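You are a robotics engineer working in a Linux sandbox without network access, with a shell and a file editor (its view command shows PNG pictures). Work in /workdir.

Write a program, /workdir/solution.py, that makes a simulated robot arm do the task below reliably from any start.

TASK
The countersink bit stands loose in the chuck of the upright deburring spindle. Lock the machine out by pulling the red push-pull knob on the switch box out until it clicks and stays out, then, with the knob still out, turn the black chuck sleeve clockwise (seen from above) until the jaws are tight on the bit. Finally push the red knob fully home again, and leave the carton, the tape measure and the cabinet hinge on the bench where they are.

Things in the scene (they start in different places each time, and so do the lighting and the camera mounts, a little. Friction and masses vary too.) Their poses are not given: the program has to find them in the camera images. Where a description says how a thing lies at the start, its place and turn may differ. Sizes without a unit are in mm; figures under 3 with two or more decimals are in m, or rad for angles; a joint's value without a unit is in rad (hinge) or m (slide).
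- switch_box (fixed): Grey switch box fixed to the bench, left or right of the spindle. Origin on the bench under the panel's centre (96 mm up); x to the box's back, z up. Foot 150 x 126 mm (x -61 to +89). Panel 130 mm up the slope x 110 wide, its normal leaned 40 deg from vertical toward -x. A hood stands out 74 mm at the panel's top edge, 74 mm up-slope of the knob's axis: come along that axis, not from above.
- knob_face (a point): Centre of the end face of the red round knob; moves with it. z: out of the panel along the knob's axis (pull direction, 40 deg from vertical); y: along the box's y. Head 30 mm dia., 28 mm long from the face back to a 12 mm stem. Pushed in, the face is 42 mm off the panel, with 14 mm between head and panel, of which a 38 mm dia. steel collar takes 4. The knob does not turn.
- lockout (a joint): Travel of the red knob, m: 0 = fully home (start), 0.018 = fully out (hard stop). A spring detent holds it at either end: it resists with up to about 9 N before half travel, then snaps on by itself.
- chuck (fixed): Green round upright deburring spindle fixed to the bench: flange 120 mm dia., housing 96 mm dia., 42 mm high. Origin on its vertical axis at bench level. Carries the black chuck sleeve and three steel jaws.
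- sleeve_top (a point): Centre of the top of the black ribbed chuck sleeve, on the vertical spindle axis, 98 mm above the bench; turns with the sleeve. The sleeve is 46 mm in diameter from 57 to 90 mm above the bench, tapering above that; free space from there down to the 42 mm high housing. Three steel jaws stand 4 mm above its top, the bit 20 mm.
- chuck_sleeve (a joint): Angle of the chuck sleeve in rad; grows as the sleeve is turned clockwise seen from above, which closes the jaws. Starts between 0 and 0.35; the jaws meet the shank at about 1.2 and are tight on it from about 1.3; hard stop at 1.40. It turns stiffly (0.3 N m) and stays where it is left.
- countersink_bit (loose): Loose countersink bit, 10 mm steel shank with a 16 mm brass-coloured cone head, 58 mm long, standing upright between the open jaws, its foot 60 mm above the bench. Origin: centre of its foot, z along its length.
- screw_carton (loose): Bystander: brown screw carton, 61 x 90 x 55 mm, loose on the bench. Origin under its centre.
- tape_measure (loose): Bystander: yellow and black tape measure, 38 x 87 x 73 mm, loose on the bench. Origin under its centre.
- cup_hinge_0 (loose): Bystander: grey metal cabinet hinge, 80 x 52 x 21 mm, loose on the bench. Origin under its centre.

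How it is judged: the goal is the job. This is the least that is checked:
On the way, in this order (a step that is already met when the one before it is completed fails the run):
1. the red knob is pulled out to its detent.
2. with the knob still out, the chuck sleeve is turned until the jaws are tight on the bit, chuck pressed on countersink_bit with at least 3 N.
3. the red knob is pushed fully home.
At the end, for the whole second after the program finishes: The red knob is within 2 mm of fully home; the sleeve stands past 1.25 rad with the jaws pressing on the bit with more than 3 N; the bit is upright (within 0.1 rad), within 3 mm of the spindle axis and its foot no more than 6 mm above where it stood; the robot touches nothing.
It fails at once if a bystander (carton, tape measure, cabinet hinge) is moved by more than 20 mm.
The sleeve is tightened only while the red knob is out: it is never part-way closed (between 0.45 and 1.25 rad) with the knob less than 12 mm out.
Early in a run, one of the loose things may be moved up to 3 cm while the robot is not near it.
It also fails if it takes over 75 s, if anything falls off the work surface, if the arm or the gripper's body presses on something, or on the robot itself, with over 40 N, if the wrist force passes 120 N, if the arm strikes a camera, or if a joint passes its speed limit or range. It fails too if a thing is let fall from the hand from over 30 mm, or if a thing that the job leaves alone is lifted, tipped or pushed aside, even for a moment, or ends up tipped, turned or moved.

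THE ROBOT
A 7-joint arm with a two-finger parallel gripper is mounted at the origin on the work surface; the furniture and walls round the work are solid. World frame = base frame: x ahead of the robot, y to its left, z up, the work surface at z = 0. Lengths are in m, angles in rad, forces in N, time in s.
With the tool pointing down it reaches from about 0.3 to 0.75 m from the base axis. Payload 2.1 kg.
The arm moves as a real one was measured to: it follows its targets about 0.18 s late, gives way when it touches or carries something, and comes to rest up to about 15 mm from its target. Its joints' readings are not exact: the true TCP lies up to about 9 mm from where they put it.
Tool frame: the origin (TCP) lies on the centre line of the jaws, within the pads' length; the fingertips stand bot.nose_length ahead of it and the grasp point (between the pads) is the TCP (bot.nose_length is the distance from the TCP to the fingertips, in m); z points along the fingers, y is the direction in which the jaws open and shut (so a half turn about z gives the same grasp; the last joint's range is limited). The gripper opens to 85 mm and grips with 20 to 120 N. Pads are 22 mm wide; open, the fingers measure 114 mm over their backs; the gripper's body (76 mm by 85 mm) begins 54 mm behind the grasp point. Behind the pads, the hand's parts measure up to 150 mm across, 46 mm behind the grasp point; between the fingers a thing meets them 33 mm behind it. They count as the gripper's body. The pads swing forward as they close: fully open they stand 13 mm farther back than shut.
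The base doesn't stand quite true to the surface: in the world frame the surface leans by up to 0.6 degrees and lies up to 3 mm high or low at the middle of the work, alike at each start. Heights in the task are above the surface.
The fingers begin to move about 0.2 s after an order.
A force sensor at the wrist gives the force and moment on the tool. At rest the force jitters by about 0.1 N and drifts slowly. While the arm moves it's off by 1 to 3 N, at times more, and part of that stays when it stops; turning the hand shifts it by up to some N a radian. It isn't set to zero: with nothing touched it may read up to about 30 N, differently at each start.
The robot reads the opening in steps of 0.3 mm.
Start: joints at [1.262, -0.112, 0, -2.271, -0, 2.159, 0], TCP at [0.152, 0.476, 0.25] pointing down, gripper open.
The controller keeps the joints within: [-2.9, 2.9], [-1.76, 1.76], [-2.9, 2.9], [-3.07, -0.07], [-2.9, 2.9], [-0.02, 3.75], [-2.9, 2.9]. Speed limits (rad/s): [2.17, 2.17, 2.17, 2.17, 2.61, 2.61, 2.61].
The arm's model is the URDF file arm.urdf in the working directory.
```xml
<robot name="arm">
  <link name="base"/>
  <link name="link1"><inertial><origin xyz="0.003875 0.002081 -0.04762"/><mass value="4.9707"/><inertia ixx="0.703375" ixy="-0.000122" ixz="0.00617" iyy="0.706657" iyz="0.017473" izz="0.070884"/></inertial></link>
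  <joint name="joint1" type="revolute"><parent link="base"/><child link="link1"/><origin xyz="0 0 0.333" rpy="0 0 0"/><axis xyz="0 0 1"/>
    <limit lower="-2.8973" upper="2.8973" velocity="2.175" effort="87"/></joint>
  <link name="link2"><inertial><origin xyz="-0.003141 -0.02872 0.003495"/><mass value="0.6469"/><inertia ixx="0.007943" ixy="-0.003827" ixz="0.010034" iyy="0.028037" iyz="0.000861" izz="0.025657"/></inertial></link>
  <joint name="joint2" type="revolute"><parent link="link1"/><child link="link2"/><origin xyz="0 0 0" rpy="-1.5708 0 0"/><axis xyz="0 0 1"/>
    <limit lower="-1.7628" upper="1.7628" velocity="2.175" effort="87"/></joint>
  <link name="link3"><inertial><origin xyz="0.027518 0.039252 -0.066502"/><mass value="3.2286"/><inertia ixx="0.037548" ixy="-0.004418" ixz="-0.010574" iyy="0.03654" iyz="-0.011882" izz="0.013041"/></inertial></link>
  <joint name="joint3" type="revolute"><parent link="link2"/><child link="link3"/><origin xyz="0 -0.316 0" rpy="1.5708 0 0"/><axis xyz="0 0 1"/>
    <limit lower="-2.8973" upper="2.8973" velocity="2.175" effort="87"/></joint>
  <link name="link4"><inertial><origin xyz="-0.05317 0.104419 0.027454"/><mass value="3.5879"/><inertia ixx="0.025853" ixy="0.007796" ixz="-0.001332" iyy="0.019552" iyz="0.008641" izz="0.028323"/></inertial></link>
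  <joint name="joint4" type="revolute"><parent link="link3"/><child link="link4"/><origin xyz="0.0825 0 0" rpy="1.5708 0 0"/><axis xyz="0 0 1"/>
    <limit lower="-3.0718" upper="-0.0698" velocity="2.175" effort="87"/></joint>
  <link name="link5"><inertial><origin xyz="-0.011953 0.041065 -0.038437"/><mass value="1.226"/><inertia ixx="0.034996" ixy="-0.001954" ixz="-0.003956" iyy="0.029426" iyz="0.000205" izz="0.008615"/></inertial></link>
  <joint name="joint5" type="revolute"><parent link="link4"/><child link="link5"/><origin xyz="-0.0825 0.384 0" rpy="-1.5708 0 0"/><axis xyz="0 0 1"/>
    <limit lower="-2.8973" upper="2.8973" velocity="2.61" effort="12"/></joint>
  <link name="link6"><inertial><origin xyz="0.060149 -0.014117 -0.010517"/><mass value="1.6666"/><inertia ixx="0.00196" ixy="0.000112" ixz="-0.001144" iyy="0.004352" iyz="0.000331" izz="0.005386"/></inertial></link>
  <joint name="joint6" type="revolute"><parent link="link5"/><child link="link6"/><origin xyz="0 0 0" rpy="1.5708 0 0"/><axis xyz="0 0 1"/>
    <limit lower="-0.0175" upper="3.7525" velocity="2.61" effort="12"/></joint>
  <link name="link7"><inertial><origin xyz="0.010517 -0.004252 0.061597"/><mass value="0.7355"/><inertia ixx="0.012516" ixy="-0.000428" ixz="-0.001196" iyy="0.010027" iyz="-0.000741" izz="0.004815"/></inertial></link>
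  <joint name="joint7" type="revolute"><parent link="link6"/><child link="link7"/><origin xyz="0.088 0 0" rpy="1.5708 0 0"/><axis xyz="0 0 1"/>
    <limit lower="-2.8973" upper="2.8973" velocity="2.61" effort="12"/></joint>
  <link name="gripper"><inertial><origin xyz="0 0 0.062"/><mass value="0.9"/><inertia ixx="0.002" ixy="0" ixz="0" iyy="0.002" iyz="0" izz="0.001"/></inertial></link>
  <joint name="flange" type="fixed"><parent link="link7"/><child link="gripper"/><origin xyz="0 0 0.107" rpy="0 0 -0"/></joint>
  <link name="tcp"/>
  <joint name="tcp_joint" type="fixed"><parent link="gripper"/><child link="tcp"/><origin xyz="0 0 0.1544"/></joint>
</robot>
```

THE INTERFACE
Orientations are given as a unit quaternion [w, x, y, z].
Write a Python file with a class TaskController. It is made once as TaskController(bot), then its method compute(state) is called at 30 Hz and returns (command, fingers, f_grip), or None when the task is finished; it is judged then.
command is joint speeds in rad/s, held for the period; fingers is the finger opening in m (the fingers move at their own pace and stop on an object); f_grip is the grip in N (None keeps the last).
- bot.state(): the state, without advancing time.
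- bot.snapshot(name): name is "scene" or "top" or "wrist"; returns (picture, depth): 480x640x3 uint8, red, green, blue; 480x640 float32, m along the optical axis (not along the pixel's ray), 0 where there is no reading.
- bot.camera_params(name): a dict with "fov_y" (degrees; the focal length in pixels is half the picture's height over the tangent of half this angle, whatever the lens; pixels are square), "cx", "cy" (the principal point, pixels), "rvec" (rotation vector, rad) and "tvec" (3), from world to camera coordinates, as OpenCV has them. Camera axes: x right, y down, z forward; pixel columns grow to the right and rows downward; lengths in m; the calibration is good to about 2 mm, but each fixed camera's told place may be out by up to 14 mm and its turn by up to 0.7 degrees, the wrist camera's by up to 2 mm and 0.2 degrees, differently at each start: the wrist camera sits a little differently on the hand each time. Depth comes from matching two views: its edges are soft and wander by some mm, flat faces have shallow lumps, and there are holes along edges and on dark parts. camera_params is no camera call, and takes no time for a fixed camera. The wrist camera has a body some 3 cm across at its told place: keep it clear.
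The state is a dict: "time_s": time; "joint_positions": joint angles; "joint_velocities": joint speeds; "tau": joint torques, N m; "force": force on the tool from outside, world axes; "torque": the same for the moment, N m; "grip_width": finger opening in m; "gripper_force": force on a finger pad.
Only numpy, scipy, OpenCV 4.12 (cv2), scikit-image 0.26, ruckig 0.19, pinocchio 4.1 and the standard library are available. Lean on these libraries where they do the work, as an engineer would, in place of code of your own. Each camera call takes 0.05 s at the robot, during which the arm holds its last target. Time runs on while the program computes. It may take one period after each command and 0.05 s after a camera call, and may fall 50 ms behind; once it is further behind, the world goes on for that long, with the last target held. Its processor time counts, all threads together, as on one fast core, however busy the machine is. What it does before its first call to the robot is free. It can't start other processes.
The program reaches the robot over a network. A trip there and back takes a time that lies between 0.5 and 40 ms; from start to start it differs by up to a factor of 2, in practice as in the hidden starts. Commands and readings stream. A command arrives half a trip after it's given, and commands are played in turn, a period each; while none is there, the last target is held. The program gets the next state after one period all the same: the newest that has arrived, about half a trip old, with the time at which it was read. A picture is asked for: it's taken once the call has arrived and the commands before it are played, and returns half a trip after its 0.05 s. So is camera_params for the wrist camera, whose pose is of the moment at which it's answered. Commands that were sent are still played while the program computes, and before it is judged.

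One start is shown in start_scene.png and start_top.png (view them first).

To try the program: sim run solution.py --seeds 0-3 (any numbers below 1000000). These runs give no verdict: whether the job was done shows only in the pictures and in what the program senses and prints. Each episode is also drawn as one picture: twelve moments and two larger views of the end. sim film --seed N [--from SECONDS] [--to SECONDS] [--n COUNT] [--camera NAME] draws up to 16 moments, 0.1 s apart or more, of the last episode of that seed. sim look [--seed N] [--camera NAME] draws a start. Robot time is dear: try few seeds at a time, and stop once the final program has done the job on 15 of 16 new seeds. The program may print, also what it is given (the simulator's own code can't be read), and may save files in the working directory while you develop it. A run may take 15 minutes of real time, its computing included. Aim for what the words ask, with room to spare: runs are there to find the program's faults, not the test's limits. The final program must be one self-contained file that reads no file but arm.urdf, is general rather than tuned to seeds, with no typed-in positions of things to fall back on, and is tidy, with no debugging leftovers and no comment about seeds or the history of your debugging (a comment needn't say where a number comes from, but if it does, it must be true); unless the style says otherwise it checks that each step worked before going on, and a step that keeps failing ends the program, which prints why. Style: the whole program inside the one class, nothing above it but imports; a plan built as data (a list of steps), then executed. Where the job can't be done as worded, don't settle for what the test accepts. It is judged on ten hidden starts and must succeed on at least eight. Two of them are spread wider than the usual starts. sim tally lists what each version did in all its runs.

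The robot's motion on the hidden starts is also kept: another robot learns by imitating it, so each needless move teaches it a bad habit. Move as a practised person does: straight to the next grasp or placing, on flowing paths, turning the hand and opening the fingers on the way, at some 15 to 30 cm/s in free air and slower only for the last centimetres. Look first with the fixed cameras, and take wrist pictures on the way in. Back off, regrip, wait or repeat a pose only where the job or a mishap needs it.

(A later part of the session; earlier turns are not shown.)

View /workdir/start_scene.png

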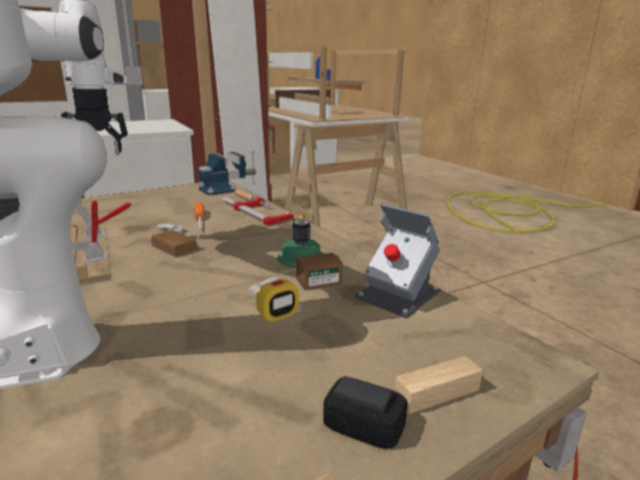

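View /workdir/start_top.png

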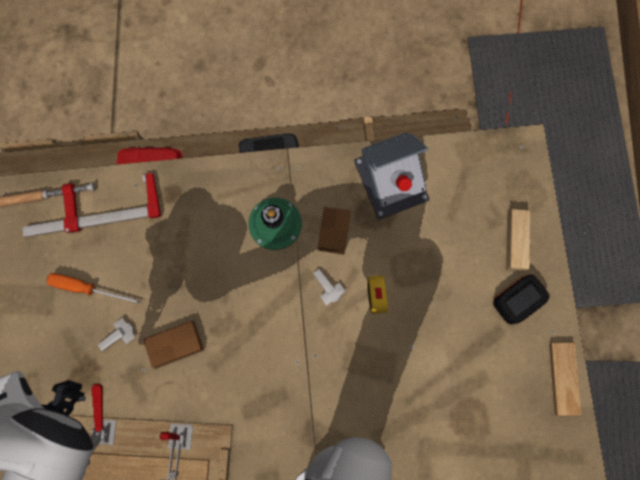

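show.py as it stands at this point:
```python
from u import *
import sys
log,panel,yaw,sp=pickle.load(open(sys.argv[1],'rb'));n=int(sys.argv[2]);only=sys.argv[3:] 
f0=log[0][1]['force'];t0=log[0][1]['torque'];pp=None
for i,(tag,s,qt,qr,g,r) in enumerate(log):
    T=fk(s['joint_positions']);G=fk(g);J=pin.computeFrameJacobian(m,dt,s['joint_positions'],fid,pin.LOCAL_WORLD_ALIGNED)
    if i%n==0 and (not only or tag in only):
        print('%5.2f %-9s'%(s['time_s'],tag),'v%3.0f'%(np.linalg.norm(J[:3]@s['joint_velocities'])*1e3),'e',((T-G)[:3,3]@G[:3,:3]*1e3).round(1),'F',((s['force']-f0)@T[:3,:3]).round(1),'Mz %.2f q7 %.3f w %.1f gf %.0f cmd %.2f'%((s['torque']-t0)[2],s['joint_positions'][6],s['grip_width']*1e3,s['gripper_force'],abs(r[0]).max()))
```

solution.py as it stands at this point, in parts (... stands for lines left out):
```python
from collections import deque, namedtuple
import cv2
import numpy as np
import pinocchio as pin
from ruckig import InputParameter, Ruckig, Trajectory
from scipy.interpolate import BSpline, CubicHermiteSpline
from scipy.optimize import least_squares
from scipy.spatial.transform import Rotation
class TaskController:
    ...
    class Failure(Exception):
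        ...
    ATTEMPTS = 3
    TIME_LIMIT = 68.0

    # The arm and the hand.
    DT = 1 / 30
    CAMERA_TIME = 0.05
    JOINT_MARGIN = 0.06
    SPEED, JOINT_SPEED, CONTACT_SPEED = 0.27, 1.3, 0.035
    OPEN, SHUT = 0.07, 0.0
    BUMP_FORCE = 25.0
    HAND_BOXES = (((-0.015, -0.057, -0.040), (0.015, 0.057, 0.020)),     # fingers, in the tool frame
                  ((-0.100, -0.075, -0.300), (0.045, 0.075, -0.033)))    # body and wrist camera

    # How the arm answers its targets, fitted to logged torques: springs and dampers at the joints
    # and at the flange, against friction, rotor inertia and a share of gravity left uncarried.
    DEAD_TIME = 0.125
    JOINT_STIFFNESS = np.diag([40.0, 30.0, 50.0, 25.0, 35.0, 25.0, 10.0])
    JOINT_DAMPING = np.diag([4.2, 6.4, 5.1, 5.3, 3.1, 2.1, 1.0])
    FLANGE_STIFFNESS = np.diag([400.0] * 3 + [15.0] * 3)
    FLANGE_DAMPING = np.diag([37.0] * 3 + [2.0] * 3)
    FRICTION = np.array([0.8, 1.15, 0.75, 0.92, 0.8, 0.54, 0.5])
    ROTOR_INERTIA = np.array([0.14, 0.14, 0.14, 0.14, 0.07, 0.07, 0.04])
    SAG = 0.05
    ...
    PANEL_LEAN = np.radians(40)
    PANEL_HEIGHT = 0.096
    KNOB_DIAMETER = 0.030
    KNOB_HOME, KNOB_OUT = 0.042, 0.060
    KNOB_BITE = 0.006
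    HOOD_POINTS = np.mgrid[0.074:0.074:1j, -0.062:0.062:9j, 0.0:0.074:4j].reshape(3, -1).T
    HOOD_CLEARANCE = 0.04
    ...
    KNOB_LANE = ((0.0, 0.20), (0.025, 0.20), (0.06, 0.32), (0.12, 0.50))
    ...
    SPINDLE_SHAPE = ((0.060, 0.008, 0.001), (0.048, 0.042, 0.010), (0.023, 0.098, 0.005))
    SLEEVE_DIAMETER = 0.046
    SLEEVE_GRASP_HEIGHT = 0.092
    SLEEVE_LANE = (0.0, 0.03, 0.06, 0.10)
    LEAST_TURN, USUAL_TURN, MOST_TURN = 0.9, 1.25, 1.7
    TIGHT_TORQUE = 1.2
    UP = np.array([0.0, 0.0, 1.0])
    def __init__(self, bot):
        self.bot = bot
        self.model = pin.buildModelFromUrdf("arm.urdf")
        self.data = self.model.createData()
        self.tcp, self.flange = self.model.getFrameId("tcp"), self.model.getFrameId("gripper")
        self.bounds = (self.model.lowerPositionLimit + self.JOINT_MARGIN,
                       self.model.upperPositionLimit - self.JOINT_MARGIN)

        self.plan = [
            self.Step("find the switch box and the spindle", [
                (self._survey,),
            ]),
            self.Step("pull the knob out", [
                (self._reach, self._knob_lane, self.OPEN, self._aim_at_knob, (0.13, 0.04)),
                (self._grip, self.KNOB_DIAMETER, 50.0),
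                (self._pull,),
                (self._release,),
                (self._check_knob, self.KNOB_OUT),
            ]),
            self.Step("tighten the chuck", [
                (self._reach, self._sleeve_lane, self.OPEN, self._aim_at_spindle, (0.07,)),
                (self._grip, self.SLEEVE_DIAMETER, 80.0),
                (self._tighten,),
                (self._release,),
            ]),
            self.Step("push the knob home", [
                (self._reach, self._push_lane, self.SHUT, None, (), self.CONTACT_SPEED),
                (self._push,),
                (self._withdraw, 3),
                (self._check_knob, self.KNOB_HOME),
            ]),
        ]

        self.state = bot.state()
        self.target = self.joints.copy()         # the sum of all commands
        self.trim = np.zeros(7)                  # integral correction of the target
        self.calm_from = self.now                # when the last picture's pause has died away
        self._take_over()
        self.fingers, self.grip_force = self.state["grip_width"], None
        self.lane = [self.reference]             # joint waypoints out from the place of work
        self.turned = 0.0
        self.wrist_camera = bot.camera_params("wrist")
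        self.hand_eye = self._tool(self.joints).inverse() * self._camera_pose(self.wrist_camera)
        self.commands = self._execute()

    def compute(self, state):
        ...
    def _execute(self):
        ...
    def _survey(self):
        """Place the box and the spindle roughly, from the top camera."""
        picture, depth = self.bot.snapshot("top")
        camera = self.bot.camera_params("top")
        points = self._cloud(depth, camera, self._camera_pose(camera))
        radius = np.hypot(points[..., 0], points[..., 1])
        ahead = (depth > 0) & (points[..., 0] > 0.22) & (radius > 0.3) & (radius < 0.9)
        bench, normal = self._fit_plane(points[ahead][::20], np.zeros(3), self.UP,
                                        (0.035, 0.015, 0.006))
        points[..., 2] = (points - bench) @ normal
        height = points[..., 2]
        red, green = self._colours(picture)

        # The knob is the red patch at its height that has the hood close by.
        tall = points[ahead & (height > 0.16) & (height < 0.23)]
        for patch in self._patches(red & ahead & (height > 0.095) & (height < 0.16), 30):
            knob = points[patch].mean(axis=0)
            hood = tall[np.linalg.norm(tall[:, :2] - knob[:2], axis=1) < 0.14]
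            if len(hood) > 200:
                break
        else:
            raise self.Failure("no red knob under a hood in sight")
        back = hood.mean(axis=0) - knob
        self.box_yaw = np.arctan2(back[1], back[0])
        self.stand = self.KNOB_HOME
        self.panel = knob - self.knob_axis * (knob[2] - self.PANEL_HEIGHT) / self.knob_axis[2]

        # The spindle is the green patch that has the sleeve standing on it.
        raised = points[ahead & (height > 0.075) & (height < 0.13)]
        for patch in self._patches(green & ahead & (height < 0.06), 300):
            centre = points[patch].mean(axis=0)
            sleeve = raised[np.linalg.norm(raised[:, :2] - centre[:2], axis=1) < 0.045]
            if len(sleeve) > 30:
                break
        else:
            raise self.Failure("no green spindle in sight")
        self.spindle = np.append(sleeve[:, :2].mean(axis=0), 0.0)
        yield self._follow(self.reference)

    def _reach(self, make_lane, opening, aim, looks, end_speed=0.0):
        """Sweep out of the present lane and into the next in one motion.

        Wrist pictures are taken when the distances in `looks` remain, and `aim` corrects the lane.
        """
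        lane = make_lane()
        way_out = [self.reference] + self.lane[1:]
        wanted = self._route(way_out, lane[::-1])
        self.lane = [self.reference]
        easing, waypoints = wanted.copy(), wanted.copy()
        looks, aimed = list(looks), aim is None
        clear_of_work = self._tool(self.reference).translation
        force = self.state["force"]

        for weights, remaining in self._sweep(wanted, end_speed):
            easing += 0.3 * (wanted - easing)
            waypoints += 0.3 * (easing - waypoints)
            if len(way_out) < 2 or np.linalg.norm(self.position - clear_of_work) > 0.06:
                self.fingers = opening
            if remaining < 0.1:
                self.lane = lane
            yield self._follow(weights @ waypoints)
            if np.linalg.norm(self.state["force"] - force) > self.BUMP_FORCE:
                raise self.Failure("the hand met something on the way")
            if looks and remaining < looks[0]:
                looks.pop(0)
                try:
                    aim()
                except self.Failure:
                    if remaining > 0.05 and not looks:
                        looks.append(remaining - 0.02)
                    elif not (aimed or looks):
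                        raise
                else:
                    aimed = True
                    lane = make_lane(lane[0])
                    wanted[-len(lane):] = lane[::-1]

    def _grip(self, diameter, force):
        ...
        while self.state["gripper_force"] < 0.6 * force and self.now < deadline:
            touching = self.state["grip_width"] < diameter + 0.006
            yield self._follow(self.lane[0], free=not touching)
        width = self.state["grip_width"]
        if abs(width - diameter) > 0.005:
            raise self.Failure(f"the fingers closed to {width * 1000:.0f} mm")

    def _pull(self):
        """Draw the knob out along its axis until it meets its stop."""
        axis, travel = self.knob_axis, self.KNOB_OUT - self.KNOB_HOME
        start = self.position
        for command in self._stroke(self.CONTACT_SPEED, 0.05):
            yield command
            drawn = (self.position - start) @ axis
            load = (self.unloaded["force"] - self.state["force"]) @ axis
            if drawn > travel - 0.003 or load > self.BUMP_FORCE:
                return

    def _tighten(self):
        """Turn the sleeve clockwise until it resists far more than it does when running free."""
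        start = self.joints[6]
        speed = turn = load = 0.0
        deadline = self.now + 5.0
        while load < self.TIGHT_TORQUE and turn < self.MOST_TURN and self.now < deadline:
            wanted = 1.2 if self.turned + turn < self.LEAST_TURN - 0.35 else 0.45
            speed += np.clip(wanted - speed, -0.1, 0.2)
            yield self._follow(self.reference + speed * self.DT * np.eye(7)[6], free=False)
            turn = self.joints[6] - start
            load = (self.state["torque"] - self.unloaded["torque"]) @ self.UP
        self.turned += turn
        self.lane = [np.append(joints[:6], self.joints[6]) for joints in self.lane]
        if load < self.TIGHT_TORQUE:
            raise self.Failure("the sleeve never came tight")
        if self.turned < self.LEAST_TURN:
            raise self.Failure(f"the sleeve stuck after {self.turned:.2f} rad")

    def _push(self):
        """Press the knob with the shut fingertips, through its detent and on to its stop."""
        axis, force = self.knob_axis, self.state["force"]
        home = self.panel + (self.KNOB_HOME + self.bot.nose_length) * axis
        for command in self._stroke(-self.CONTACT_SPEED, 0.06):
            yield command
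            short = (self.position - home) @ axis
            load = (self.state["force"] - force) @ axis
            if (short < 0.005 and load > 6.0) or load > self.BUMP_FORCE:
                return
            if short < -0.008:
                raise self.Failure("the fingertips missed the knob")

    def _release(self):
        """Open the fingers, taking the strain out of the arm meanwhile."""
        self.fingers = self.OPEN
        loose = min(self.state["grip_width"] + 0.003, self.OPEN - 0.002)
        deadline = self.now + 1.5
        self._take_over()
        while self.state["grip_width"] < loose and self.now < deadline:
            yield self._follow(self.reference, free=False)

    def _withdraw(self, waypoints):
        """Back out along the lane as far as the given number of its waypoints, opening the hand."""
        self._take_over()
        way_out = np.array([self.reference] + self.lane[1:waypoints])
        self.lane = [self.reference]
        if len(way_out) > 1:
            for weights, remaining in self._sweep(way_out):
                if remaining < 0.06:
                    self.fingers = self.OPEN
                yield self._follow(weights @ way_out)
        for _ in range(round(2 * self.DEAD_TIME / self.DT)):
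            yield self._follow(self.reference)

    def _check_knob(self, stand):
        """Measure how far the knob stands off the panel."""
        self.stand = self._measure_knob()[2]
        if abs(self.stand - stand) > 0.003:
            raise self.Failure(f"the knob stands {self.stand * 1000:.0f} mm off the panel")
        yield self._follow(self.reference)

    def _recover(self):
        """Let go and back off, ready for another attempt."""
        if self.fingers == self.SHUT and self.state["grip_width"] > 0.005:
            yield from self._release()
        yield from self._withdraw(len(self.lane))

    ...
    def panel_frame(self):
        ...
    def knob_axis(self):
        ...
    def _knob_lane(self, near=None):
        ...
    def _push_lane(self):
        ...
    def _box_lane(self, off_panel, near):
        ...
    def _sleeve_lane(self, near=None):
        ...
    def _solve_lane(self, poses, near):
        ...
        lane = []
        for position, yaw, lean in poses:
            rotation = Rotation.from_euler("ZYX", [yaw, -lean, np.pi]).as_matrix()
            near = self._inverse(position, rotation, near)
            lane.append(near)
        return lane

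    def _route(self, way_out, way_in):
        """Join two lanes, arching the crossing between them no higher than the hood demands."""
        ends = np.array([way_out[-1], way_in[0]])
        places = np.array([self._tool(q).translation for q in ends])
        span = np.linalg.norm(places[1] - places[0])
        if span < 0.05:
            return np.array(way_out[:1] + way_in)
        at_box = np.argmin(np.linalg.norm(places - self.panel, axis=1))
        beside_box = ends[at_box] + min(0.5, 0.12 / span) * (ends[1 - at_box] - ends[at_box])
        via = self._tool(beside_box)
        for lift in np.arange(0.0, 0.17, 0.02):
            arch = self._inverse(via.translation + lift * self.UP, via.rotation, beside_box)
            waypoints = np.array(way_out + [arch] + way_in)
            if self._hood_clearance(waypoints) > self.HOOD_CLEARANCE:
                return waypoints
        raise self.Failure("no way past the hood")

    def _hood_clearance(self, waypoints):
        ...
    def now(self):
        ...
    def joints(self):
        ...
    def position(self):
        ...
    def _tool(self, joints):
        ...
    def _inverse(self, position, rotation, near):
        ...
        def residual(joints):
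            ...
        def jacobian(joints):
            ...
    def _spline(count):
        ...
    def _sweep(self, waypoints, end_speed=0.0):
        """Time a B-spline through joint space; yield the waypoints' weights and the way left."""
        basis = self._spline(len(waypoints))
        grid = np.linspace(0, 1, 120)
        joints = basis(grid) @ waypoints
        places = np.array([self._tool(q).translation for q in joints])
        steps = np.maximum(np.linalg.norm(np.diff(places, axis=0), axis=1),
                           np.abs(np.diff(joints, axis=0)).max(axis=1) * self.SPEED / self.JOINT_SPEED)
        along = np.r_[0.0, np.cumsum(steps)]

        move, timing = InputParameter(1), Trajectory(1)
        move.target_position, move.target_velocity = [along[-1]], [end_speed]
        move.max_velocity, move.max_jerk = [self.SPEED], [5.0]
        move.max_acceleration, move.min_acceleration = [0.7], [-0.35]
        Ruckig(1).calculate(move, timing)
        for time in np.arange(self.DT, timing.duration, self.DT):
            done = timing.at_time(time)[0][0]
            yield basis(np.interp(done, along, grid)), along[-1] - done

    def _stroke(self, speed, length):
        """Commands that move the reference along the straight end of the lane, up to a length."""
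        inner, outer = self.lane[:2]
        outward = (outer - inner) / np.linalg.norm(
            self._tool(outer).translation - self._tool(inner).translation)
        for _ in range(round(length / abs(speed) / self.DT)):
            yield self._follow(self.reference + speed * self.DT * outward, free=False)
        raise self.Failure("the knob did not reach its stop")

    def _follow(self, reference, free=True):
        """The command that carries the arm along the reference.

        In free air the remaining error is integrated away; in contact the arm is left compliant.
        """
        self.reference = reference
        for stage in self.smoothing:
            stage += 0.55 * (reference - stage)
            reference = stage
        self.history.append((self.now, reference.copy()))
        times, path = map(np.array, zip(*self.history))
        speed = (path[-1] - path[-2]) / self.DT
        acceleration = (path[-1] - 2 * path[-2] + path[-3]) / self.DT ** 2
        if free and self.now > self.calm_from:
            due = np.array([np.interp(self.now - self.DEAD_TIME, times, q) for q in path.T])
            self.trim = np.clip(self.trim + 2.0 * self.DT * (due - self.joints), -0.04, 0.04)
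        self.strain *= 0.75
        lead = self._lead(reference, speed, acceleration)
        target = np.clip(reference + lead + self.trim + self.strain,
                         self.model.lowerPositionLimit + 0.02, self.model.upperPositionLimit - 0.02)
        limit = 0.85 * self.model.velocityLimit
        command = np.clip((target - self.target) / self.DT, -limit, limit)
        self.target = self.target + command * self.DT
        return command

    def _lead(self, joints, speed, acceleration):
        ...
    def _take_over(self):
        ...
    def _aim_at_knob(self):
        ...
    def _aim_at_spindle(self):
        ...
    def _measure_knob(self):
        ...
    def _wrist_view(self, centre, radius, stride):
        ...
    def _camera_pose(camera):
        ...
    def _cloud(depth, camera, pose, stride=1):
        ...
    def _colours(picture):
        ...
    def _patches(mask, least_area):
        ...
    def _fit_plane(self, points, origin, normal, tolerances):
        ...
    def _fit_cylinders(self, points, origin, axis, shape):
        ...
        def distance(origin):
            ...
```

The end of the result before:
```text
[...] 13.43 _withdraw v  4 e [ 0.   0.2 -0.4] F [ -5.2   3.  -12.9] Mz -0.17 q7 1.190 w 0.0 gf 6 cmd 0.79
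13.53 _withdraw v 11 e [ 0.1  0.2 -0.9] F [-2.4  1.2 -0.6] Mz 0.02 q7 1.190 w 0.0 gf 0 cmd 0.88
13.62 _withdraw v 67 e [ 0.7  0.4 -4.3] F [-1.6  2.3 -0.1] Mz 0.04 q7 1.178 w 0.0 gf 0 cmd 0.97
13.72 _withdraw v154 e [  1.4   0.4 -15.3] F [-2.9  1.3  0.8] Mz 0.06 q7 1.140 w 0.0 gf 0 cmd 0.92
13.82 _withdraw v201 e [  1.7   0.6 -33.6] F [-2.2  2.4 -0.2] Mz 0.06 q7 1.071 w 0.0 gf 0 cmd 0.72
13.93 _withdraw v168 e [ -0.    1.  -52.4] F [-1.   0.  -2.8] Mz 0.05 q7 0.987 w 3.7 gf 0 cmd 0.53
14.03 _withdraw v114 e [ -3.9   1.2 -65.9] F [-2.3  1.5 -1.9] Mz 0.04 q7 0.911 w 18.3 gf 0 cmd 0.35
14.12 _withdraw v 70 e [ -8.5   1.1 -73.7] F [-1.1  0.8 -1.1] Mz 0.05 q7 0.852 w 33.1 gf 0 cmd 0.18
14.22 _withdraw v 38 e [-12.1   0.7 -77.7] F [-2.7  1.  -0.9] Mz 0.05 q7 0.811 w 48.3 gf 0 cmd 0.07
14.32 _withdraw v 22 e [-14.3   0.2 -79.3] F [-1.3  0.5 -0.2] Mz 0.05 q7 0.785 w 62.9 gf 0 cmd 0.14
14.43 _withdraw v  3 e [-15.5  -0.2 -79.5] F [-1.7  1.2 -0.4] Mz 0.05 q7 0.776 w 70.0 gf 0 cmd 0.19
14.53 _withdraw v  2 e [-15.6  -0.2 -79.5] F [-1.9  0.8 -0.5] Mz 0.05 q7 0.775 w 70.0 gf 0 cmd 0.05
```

```bash
cd /workdir; python3 - <<'E'
s=open('solution.py').read()
def rep(a,b):
    global s
    assert a in s,a
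    s=s.replace(a,b)
def between(a,b,new):
    global s
    i=s.index(a);j=s.index(b,i);s=s[:i]+new+s[j:]
between('    def _pull(self','    def _tighten','''    def _pull(self):
        """Draw the gripped knob out to its stop."""
        axis = self.knob_axis
        yield from self._throw(self.position + (self.KNOB_OUT - self.stand) * axis, 1.0)

    def _push(self):
        """Press the knob home with the shut fingertips."""
        self.unloaded = self.state
        yield from self._throw(self.panel + (self.KNOB_HOME + self.bot.nose_length) * self.knob_axis, -1.0)

    def _throw(self, end, sense):
        """Move the knob through its detent, outward (+1) or inward (-1), until it rests on its stop.

        Once the detent gives way the arm eases off, so that the knob lands softly.
        """
        direction = sense * self.knob_axis
        inner, outer = self.lane[:2]
        per_metre = sense * (outer - inner) / np.linalg.norm(
            self._tool(outer).translation - self._tool(inner).translation)
        speed, deadline = self.CONTACT_SPEED, self.now + 3.0
        while self.now < deadline:
            yield self._follow(self.reference + speed * self.DT * per_metre, free=False)
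            left = (end - self.position) @ direction
            load = (self.unloaded["force"] - self.state["force"]) @ direction
            if (left < 0.004 and load > 4.0) or load > self.BUMP_FORCE:
                return
            if left < -0.008:
                raise self.Failure("the fingers lost the knob")
            if left < 0.011 and speed == self.CONTACT_SPEED:
                self._take_over()
                speed = self.LANDING_SPEED
        raise self.Failure("the knob did not reach its stop")

''')
between('    def _push(self):\n        """Press the knob with the shut fingertips, th','    def _release','')
between('    def _stroke(self','    def _follow','')
rep('''    SPEED, JOINT_SPEED, CONTACT_SPEED = 0.27, 1.3, 0.035
''','''    SPEED, JOINT_SPEED = 0.27, 1.3
    CONTACT_SPEED, LANDING_SPEED = 0.035, 0.025
''')
rep('''        way_out = [self.reference] + self.lane[1:]
        wanted = self._route(way_out, lane[::-1])
        self.lane = [self.reference]
''','''        way_out = self._way_out()
        wanted = self._route(way_out, lane[::-1])
        self.lane = []
''')
rep('''                    if remaining > 0.05 and not looks:
                        looks.append(remaining - 0.02)
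                    elif not (aimed or looks):
                        raise
''','''                    if not aimed and remaining < 0.055:
                        raise
                    if not aimed:
                        looks.insert(0, remaining - 0.02)
''')
between('    def _withdraw(self','    def _check_knob','''    def _withdraw(self, depth=None):
        """Back out along the lane, or its first `depth` waypoints, opening the hand on the way."""
        self._take_over()
        way_out = np.array(self._way_out(depth))
        self.lane = []
        if len(way_out) > 1:
            for weights, remaining in self._sweep(way_out):
                if remaining < 0.06:
                    self.fingers = self.OPEN
                yield self._follow(weights @ way_out)
        for _ in range(round(self.DEAD_TIME / self.DT)):
            yield self._follow(self.reference)

''')
rep("yield from self._withdraw(len(self.lane))","yield from self._withdraw()")
rep('''    def _route(self''','''    def _way_out(self, depth=None):
        """The reference, then those waypoints of the present lane that lie farther out."""
        way = [self.reference] + self.lane[:depth]
        places = np.array([self._tool(q).translation for q in way])
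        to_go = np.linalg.norm(places - places[-1], axis=1)
        return way[:1] + [q for q, rest in zip(way[1:], to_go[1:]) if rest < to_go[0] - 0.003]

    def _route(self''')
rep('''        self.lane = [self.reference]             # joint waypoints out from the place of work
        self.turned = 0.0
''','''        self.unloaded = self.state               # wrist force and torque just before contact
        self.lane = []                           # joint waypoints out from the place of work
        self.knob_posture = None                 # the joints with which the knob was reached
        self.panel = None                        # where the knob's axis meets the panel
        self.box_yaw = None
        self.stand = self.KNOB_HOME
        self.spindle = None                      # the spindle's axis at bench level
        self.turned = 0.0                        # how far the sleeve has been turned
''')
rep('''        self.stand = self.KNOB_HOME
        self.panel = knob''','''        self.panel = knob''')
rep('[self.SPEED], [5.0]','[self.SPEED], [8.0]')
rep('[0.7], [-0.35]','[0.8], [-0.35]')
rep('''        clear_of_work = self._tool(self.reference).translation
        force = self.state["force"]
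''','''        start, force = self.position, self.state["force"]
''')
rep("self.position - clear_of_work","self.position - start")
open('solution.py','w').write(s)
d=open('devtail.py').read()
d=d.replace("s.lane[0]","(s.lane or [s.reference])[0]")
open('devtail.py','w').write(d)
E
cat solution.py devtail.py > dev.py; sim run dev.py --seeds 7-8; python3 show.py d/r46_-11.pkl 1 _pull _push _release _withdraw| cut -c1-120 | awk '!($1>7 && $1<12)'
```

```text
seed 7: ran (17.39 s)
  peaks (forces smoothed over 0.04 s; joint_speed as a share of its limit): {'wrist_N': 33.71, 'joint_speed': 0.51}
  printed:
     0.02- 0.12 _survey w=85.5 stand=42.0 turned=0.00 err [0. 0. 0.]
          knob [ 0.4563 -0.1119  0.0966] -0.368 0.0418 [ 0.1 -2.4  0.6]
          knob [ 0.4577 -0.1093  0.0961] -0.358 0.0418 [ 1.4  2.5 -0.5]
     0.12- 3.84 _reach w=70.0 stand=41.8 turned=0.00 err [-4.2 -0.1  4.1]
     3.84- 4.38 _grip w=28.4 stand=41.8 turned=0.00 err [-1.2  0.8  0.8]
     4.38- 5.17 _pull w=28.1 stand=41.8 turned=0.00 err [-12.5   4.9  15.3]
     5.17- 5.44 _release w=32.8 stand=41.8 turned=0.00 err [-12.4   4.7  14.8]
     5.44- 5.55 _check_knob w=48.7 stand=59.8 turned=0.00 err [-12.4   4.7  14.8]
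          spindle [0.5817 0.1741 0.0052] [ 4.1 -5.1  5.1]
     5.55- 8.39 _reach w=70.0 stand=59.8 turned=0.00 err [ 0.7 -1.2 10.9]
     8.39- 8.93 _grip w=42.9 stand=59.8 turned=0.00 err [-0.4  2.1  3.3]
     8.93-10.76 _tighten w=42.9 stand=59.8 turned=1.26 err [-0.6  1.6  3.2]
    10.76-11.03 _release w=47.7 stand=59.8 turned=1.26 err [-0.9  1.6  2.5]
    11.03-13.86 _reach w=0.0 stand=59.8 turned=1.26 err [-4.1  2.8  5.7]
    13.86-14.72 _push w=-0.0 stand=59.8 turned=1.26 err [ 10.5  -3.1 -19.5]
    14.72-15.96 _withdraw w=70.0 stand=59.8 turned=1.26 err [-1.7 -0.5 -3.8]
    15.96-16.07 _check_knob w=70.0 stand=41.8 turned=1.26 err [-1.6 -0.2 -3.7]
    Done: the chuck is tight and the knob is home.
seed 8: ran (17.33 s)
  peaks (forces smoothed over 0.04 s; joint_speed as a share of its limit): {'wrist_N': 30.67, 'joint_speed': 0.59}
  printed:
     0.02- 0.12 _survey w=85.5 stand=42.0 turned=0.00 err [-0. -0. -0.]
          knob [0.5153 0.2352 0.0954] 0.346 0.0418 [ 5.4  9.  -0.6]
          knob [0.5133 0.2375 0.0945] 0.359 0.0418 [-1.9  2.2 -0.9]
     0.12- 3.02 _reach w=70.0 stand=41.8 turned=0.00 err [-0.3 -4.8  4.6]
     3.02- 3.59 _grip w=28.4 stand=41.8 turned=0.00 err [-3.  -1.2  1.9]
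     3.59- 4.53 _pull w=28.1 stand=41.8 turned=0.00 err [-14.4  -6.4  15.6]
     4.53- 4.79 _release w=31.4 stand=41.8 turned=0.00 err [-14.3  -6.4  15.3]
     4.79- 4.90 _check_knob w=47.3 stand=59.8 turned=0.00 err [-14.3  -6.4  15.3]
          spindle [ 0.5087 -0.2581  0.0079] [  1.9 -15.    9.3]
     4.90- 8.05 _reach w=70.0 stand=59.8 turned=0.00 err [-0.1  1.8  7.4]
     8.05- 8.52 _grip w=42.9 stand=59.8 turned=0.00 err [-0.2 -0.9  1.2]
     8.52-10.55 _tighten w=42.9 stand=59.8 turned=1.36 err [-1.1  1.9  1.4]
    10.55-10.82 _release w=46.6 stand=59.8 turned=1.36 err [-1.3  2.2  0.8]
    10.82-13.92 _reach w=0.0 stand=59.8 turned=1.36 err [-6.5 -3.   7.6]
    13.92-14.82 _push w=0.0 stand=59.8 turned=1.36 err [ 11.2   5.8 -18.1]
    14.82-15.88 _withdraw w=69.6 stand=59.8 turned=1.36 err [-1.9 -0.2 -1.1]
    15.88-16.00 _check_knob w=70.0 stand=41.8 turned=1.36 err [-2.2 -0.3 -1.4]
    Done: the chuck is tight and the knob is home.
seed 7 drawn, picture: /workdir/pics/film_16_7.png
seed 8 drawn, picture: /workdir/pics/film_16_8.png
2 run
 4.38 _pull     v 21 e [-0.8 -0.3 -1.3] F [-3.2  6.  -9.1] Mz -0.88 q7 -0.236 w 28.4 gf 49 cmd 1.15
 4.41 _pull     v  5 e [-0.8 -0.2 -1.5] F [0.5 3.3 4. ] Mz -0.42 q7 -0.236 w 28.4 gf 50 cmd 0.72
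 4.44 _pull     v  1 e [-0.9 -0.2 -1.5] F [0.7 3.2 2.9] Mz -0.38 q7 -0.236 w 28.4 gf 50 cmd 0.30
 4.47 _pull     v  2 e [-0.9 -0.2 -1.5] F [0.6 3.  2.7] Mz -0.35 q7 -0.236 w 28.4 gf 50 cmd 0.24
 4.51 _pull     v  1 e [-0.9 -0.2 -1.5] F [0.5 2.8 2.2] Mz -0.31 q7 -0.236 w 28.4 gf 50 cmd 0.22
 4.54 _pull     v  3 e [-0.8 -0.2 -1.5] F [1.1 3.2 5.8] Mz -0.36 q7 -0.236 w 28.4 gf 50 cmd 0.22
 4.58 _pull     v  4 e [-0.9 -0.2 -1.6] F [2.1 2.5 7.2] Mz -0.27 q7 -0.236 w 28.4 gf 50 cmd 0.23
 4.61 _pull     v  7 e [-0.9 -0.2 -1.8] F [1.2 3.2 7.2] Mz -0.36 q7 -0.236 w 28.4 gf 50 cmd 0.23
 4.64 _pull     v  9 e [-0.9 -0.2 -2.1] F [1.2 3.1 7.3] Mz -0.35 q7 -0.236 w 28.4 gf 50 cmd 0.24
 4.67 _pull     v 11 e [-0.9 -0.1 -2.4] F [1.1 3.5 7.1] Mz -0.36 q7 -0.236 w 28.4 gf 50 cmd 0.24
 4.71 _pull     v 13 e [-1.  -0.1 -2.8] F [1.7 3.3 6.9] Mz -0.34 q7 -0.236 w 28.4 gf 50 cmd 0.24
 4.74 _pull     v 16 e [-1.1 -0.1 -3.3] F [1.3 3.3 6.9] Mz -0.35 q7 -0.236 w 28.4 gf 50 cmd 0.24
 4.78 _pull     v 19 e [-1.2 -0.1 -3.8] F [0.9 3.1 6.4] Mz -0.35 q7 -0.236 w 28.4 gf 50 cmd 0.25
 4.81 _pull     v 24 e [-1.3 -0.1 -4.6] F [1.  3.1 5.4] Mz -0.34 q7 -0.236 w 28.4 gf 50 cmd 0.25
 4.84 _pull     v 27 e [-1.5 -0.1 -5.4] F [0.5 3.6 5.6] Mz -0.33 q7 -0.236 w 28.4 gf 50 cmd 0.25
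 4.88 _pull     v 31 e [-1.6 -0.1 -6.3] F [0.3 3.7 4.9] Mz -0.32 q7 -0.236 w 28.4 gf 50 cmd 0.25
 4.91 _pull     v 36 e [-1.9 -0.1 -7.4] F [0.3 3.8 4. ] Mz -0.32 q7 -0.236 w 28.4 gf 50 cmd 0.25
 4.94 _pull     v 40 e [-2.1 -0.1 -8.6] F [0.  3.7 2.6] Mz -0.32 q7 -0.236 w 28.4 gf 50 cmd 0.14
 4.97 _pull     v 43 e [ -2.4  -0.1 -10. ] F [0.3 3.1 1.1] Mz -0.31 q7 -0.236 w 28.4 gf 50 cmd 0.09
 5.01 _pull     v 48 e [ -2.7  -0.1 -11.5] F [-0.6  3.1 -0.6] Mz -0.32 q7 -0.236 w 28.4 gf 51 cmd 0.14
 5.04 _pull     v 52 e [ -3.   -0.1 -13.1] F [-1.1  2.9 -1.5] Mz -0.33 q7 -0.236 w 28.4 gf 51 cmd 0.18
 5.08 _pull     v 54 e [ -3.4  -0.2 -14.8] F [-1.7  3.2 -3.8] Mz -0.38 q7 -0.236 w 28.4 gf 51 cmd 0.14
 5.11 _pull     v 55 e [ -3.8  -0.2 -16.6] F [-2.1  3.3 -4.5] Mz -0.38 q7 -0.236 w 28.4 gf 51 cmd 0.09
 5.14 _pull     v 52 e [ -4.2  -0.2 -18.4] F [-2.6  3.9 -5.5] Mz -0.36 q7 -0.236 w 28.4 gf 51 cmd 0.07
 5.17 _release  v 25 e [ -4.5  -0.2 -19.9] F [10.8  6.6 45. ] Mz -0.70 q7 -0.236 w 28.1 gf 52 cmd 0.21
 5.21 _release  v 24 e [ -4.5  -0.1 -19.7] F [ 7.9  3.1 25.7] Mz -0.25 q7 -0.236 w 28.1 gf 57 cmd 0.16
 5.24 _release  v  5 e [ -4.3  -0.  -19.3] F [-1.4  0.7 -5.3] Mz 0.07 q7 -0.236 w 28.1 gf 61 cmd 0.12
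 5.28 _release  v  5 e [ -4.4  -0.1 -19.4] F [0.3 4.3 4.9] Mz -0.44 q7 -0.236 w 28.1 gf 59 cmd 0.09
 5.31 _release  v  1 e [ -4.4  -0.1 -19.5] F [1.2 3.  5.8] Mz -0.21 q7 -0.236 w 28.1 gf 59 cmd 0.07
 5.34 _release  v  1 e [ -4.4  -0.1 -19.5] F [1.2 3.  5.7] Mz -0.22 q7 -0.236 w 28.1 gf 59 cmd 0.05
 5.38 _release  v  1 e [ -4.4  -0.1 -19.5] F [1.2 3.  5.4] Mz -0.25 q7 -0.236 w 28.1 gf 59 cmd 0.04
 5.41 _release  v  5 e [ -4.4  -0.1 -19.5] F [ 3.3  3.2 13.8] Mz -0.31 q7 -0.236 w 28.7 gf 41 cmd 0.03
13.86 _push     v 58 e [-1.5 -1.2 -7.3] F [-1.1  3.5  0.1] Mz -0.37 q7 -0.279 w 0.0 gf 0 cmd 0.33
13.89 _push     v 50 e [-1.4 -0.9 -5.6] F [-1.6  3.7  0.2] Mz -0.34 q7 -0.274 w 0.0 gf 0 cmd 0.35
13.93 _push     v 41 e [-1.2 -0.7 -4.1] F [-1.   3.7  0.3] Mz -0.36 q7 -0.269 w 0.0 gf 0 cmd 0.32
13.96 _push     v 32 e [-1.1 -0.5 -2.9] F [-1.1  3.5 -0.3] Mz -0.36 q7 -0.265 w 0.0 gf 0 cmd 0.28
13.99 _push     v 28 e [-0.9 -0.3 -1.9] F [-1.1  3.3 -0. ] Mz -0.35 q7 -0.262 w 0.0 gf 0 cmd 0.25
14.03 _push     v 25 e [-0.7 -0.2 -1. ] F [-1.   3.5 -0.7] Mz -0.36 q7 -0.258 w 0.0 gf 0 cmd 0.24
14.06 _push     v 25 e [-0.6 -0.1 -0.2] F [-0.6  3.7 -1.1] Mz -0.34 q7 -0.255 w 0.0 gf 0 cmd 0.23
14.09 _push     v 26 e [-0.4 -0.   0.6] F [-0.6  3.4 -1.2] Mz -0.37 q7 -0.251 w 0.0 gf 0 cmd 0.23
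14.12 _push     v 28 e [-0.2 -0.   1.5] F [-0.9  3.3 -1.3] Mz -0.36 q7 -0.248 w 0.0 gf 0 cmd 0.22
14.16 _push     v 30 e [-0.   0.   2.4] F [-0.9  3.7 -1.5] Mz -0.35 q7 -0.244 w 0.0 gf 0 cmd 0.22
14.19 _push     v 33 e [ 0.1 -0.   3.5] F [-0.4  3.9 -2.6] Mz -0.36 q7 -0.241 w 0.0 gf 1 cmd 0.22
14.22 _push     v 27 e [ 0.4 -0.   4.4] F [-3.2  3.5 -8.7] Mz -0.34 q7 -0.237 w -0.0 gf 4 cmd 0.22
14.26 _push     v 23 e [ 0.4 -0.   5.2] F [-2.4  4.2 -8. ] Mz -0.35 q7 -0.234 w -0.0 gf 3 cmd 0.22
14.29 _push     v 22 e [ 0.6 -0.1  5.9] F [-2.3  3.9 -7.8] Mz -0.40 q7 -0.230 w -0.0 gf 3 cmd 0.22
14.32 _push     v 22 e [ 0.7 -0.1  6.7] F [-2.3  3.9 -6.8] Mz -0.39 q7 -0.226 w -0.0 gf 3 cmd 0.22
14.36 _push     v 25 e [ 0.8 -0.1  7.5] F [-1.6  4.  -5.9] Mz -0.37 q7 -0.222 w -0.0 gf 3 cmd 0.22
14.39 _push     v 26 e [ 0.9 -0.2  8.3] F [-1.7  3.3 -5.5] Mz -0.42 q7 -0.218 w -0.0 gf 2 cmd 0.22
14.43 _push     v 30 e [ 1.1 -0.2  9.2] F [-1.5  3.5 -4.6] Mz -0.40 q7 -0.215 w -0.0 gf 2 cmd 0.22
14.46 _push     v 33 e [ 1.3 -0.2 10.2] F [-1.   4.2 -3.7] Mz -0.40 q7 -0.211 w -0.0 gf 1 cmd 0.22
14.49 _push     v 38 e [ 1.5 -0.2 11.4] F [-1.1  4.4 -3. ] Mz -0.39 q7 -0.208 w 0.0 gf 1 cmd 0.18
14.53 _push     v 42 e [ 1.7 -0.2 12.7] F [-0.9  3.3 -1.2] Mz -0.40 q7 -0.204 w 0.0 gf 0 cmd 0.13
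14.56 _push     v 50 e [ 1.7 -0.3 14.2] F [-0.8  2.9 -0.4] Mz -0.37 q7 -0.201 w 0.0 gf 0 cmd 0.22
14.59 _push     v 53 e [ 1.6 -0.5 15.9] F [-0.3  2.9 -0.5] Mz -0.35 q7 -0.198 w 0.0 gf 0 cmd 0.23
14.62 _push     v 54 e [ 1.3 -0.7 17.6] F [-1.1  3.1 -0.3] Mz -0.33 q7 -0.195 w 0.0 gf 0 cmd 0.17
14.66 _push     v 53 e [ 1.  -0.8 19.4] F [-1.4  3.1 -0.8] Mz -0.34 q7 -0.192 w 0.0 gf 0 cmd 0.10
14.69 _push     v 48 e [ 0.7 -0.8 21. ] F [-0.5  3.2 -1. ] Mz -0.35 q7 -0.190 w 0.0 gf 0 cmd 0.06
14.72 _withdraw v 28 e [-0. -0.  0.] F [ -1.9   3.  -11. ] Mz -0.28 q7 -0.188 w -0.0 gf 6 cmd 0.33
14.76 _withdraw v 11 e [ 0.4 -0.1  0.6] F [ -8.9   2.7 -26.8] Mz -0.29 q7 -0.188 w -0.0 gf 14 cmd 0.55
14.79 _withdraw v  9 e [ 0.1 -0.4  1.1] F [ -4.7   6.  -12.5] Mz -0.80 q7 -0.186 w 0.0 gf 6 cmd 0.93
14.82 _withdraw v  4 e [ 0.  -0.4  2.4] F [-3.   5.2 -7.5] Mz -0.60 q7 -0.186 w 0.0 gf 3 cmd 1.02
14.86 _withdraw v  4 e [-0.1 -0.5  4.6] F [-2.8  4.1 -7.7] Mz -0.40 q7 -0.186 w -0.0 gf 3 cmd 1.01
14.89 _withdraw v  1 e [-0.1 -0.7  7.5] F [-2.9  4.2 -7.4] Mz -0.45 q7 -0.186 w -0.0 gf 3 cmd 1.09
14.93 _withdraw v  4 e [-0.  -0.9 11. ] F [-2.9  3.9 -5.1] Mz -0.41 q7 -0.186 w -0.0 gf 2 cmd 1.15
14.96 _withdraw v 15 e [ 0.  -1.1 15. ] F [-0.5  4.2 -0.4] Mz -0.38 q7 -0.186 w -0.0 gf 0 cmd 1.22
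14.99 _withdraw v 32 e [ 0.5 -1.4 19.1] F [-1.4  4.2 -0.7] Mz -0.36 q7 -0.186 w 0.0 gf 0 cmd 1.29
15.03 _withdraw v 51 e [ 1.2 -1.5 23.1] F [-0.9  3.4  0.1] Mz -0.34 q7 -0.189 w 0.0 gf 0 cmd 1.33
15.06 _withdraw v 74 e [ 2.1 -1.4 26.4] F [ 0.4  3.2 -0.1] Mz -0.34 q7 -0.195 w 0.0 gf 0 cmd 1.17
15.09 _withdraw v 97 e [ 3.1 -0.9 28.7] F [ 1.1  3.  -0.8] Mz -0.33 q7 -0.203 w 0.0 gf 0 cmd 1.11
15.12 _withdraw v120 e [ 4.1 -0.2 29.9] F [ 0.5  3.2 -0.2] Mz -0.35 q7 -0.214 w 0.0 gf 0 cmd 1.03
15.16 _withdraw v142 e [ 5.   0.6 29.9] F [-0.3  2.   0.3] Mz -0.35 q7 -0.226 w 0.0 gf 0 cmd 0.94
15.19 _withdraw v159 e [ 5.7  1.3 28.8] F [0.1 2.2 0. ] Mz -0.37 q7 -0.239 w 0.0 gf 0 cmd 0.88
15.22 _withdraw v169 e [ 6.3  1.8 26.9] F [ 1.2  3.4 -0.1] Mz -0.36 q7 -0.252 w 0.0 gf 0 cmd 0.85
15.26 _withdraw v172 e [ 6.7  2.1 24.5] F [ 0.3  3.2 -0.4] Mz -0.37 q7 -0.263 w 0.0 gf 0 cmd 0.83
15.29 _withdraw v170 e [ 6.9  2.1 21.8] F [ 1.6  3.9 -0.6] Mz -0.36 q7 -0.272 w 0.0 gf 0 cmd 0.79
15.32 _withdraw v160 e [ 7.   1.9 19.2] F [ 0.8  3.8 -1. ] Mz -0.37 q7 -0.278 w 0.0 gf 0 cmd 0.91
15.36 _withdraw v146 e [ 7.   1.6 16.7] F [ 0.5  3.5 -2. ] Mz -0.33 q7 -0.282 w 0.0 gf 0 cmd 0.86
15.39 _withdraw v131 e [ 6.9  1.2 14.6] F [ 0.4  3.1 -2.3] Mz -0.35 q7 -0.283 w 0.0 gf 0 cmd 0.64
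15.43 _withdraw v117 e [ 6.9  0.7 12.7] F [-1.1  2.9 -1.3] Mz -0.34 q7 -0.283 w 0.0 gf 0 cmd 0.57
15.46 _withdraw v103 e [ 6.7  0.2 11.1] F [-0.6  2.2 -1.1] Mz -0.31 q7 -0.283 w 0.7 gf 0 cmd 0.51
15.49 _withdraw v 91 e [ 6.2 -0.1  9.9] F [-0.4  2.3 -1.5] Mz -0.32 q7 -0.283 w 4.7 gf 0 cmd 0.46
15.53 _withdraw v 82 e [ 5.6 -0.3  9. ] F [-1.3  3.5 -1.7] Mz -0.32 q7 -0.281 w 9.5 gf 0 cmd 0.40
15.56 _withdraw v 74 e [ 4.9 -0.2  8.2] F [-1.   3.6 -1.4] Mz -0.32 q7 -0.278 w 14.5 gf 0 cmd 0.35
15.59 _withdraw v 68 e [ 4.  -0.1  7.7] F [-1.4  4.2 -1.7] Mz -0.31 q7 -0.273 w 19.6 gf 0 cmd 0.29
15.62 _withdraw v 62 e [3.  0.1 7.2] F [-0.9  4.2 -0.5] Mz -0.34 q7 -0.268 w 24.7 gf 0 cmd 0.24
15.66 _withdraw v 55 e [2.1 0.4 6.7] F [-1.2  4.8 -1.6] Mz -0.34 q7 -0.264 w 29.4 gf 0 cmd 0.18
15.69 _withdraw v 47 e [1.2 0.7 6.2] F [-0.6  3.7 -0.2] Mz -0.34 q7 -0.260 w 34.5 gf 0 cmd 0.13
15.72 _withdraw v 40 e [0.4 0.9 5.7] F [0.3 3.6 0.3] Mz -0.34 q7 -0.256 w 39.5 gf 0 cmd 0.07
15.76 _withdraw v 34 e [-0.4  1.1  5.2] F [-0.3  3.4 -0.4] Mz -0.31 q7 -0.252 w 44.6 gf 0 cmd 0.04
15.79 _withdraw v 27 e [-1.1  1.3  4.6] F [ 0.6  3.4 -0.5] Mz -0.32 q7 -0.249 w 49.3 gf 0 cmd 0.09
15.82 _withdraw v 22 e [-1.6  1.4  4. ] F [-0.4  3.7 -0.4] Mz -0.34 q7 -0.246 w 54.4 gf 0 cmd 0.15
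15.86 _withdraw v 16 e [-2.1  1.5  3.6] F [-0.5  3.1 -1.3] Mz -0.32 q7 -0.244 w 59.1 gf 0 cmd 0.17
15.89 _withdraw v 11 e [-2.4  1.4  3.3] F [-0.3  3.1 -1.1] Mz -0.33 q7 -0.243 w 64.2 gf 0 cmd 0.15
15.93 _withdraw v  9 e [-2.6  1.3  3. ] F [-0.8  3.3 -1. ] Mz -0.33 q7 -0.242 w 68.6 gf 0 cmd 0.14
```

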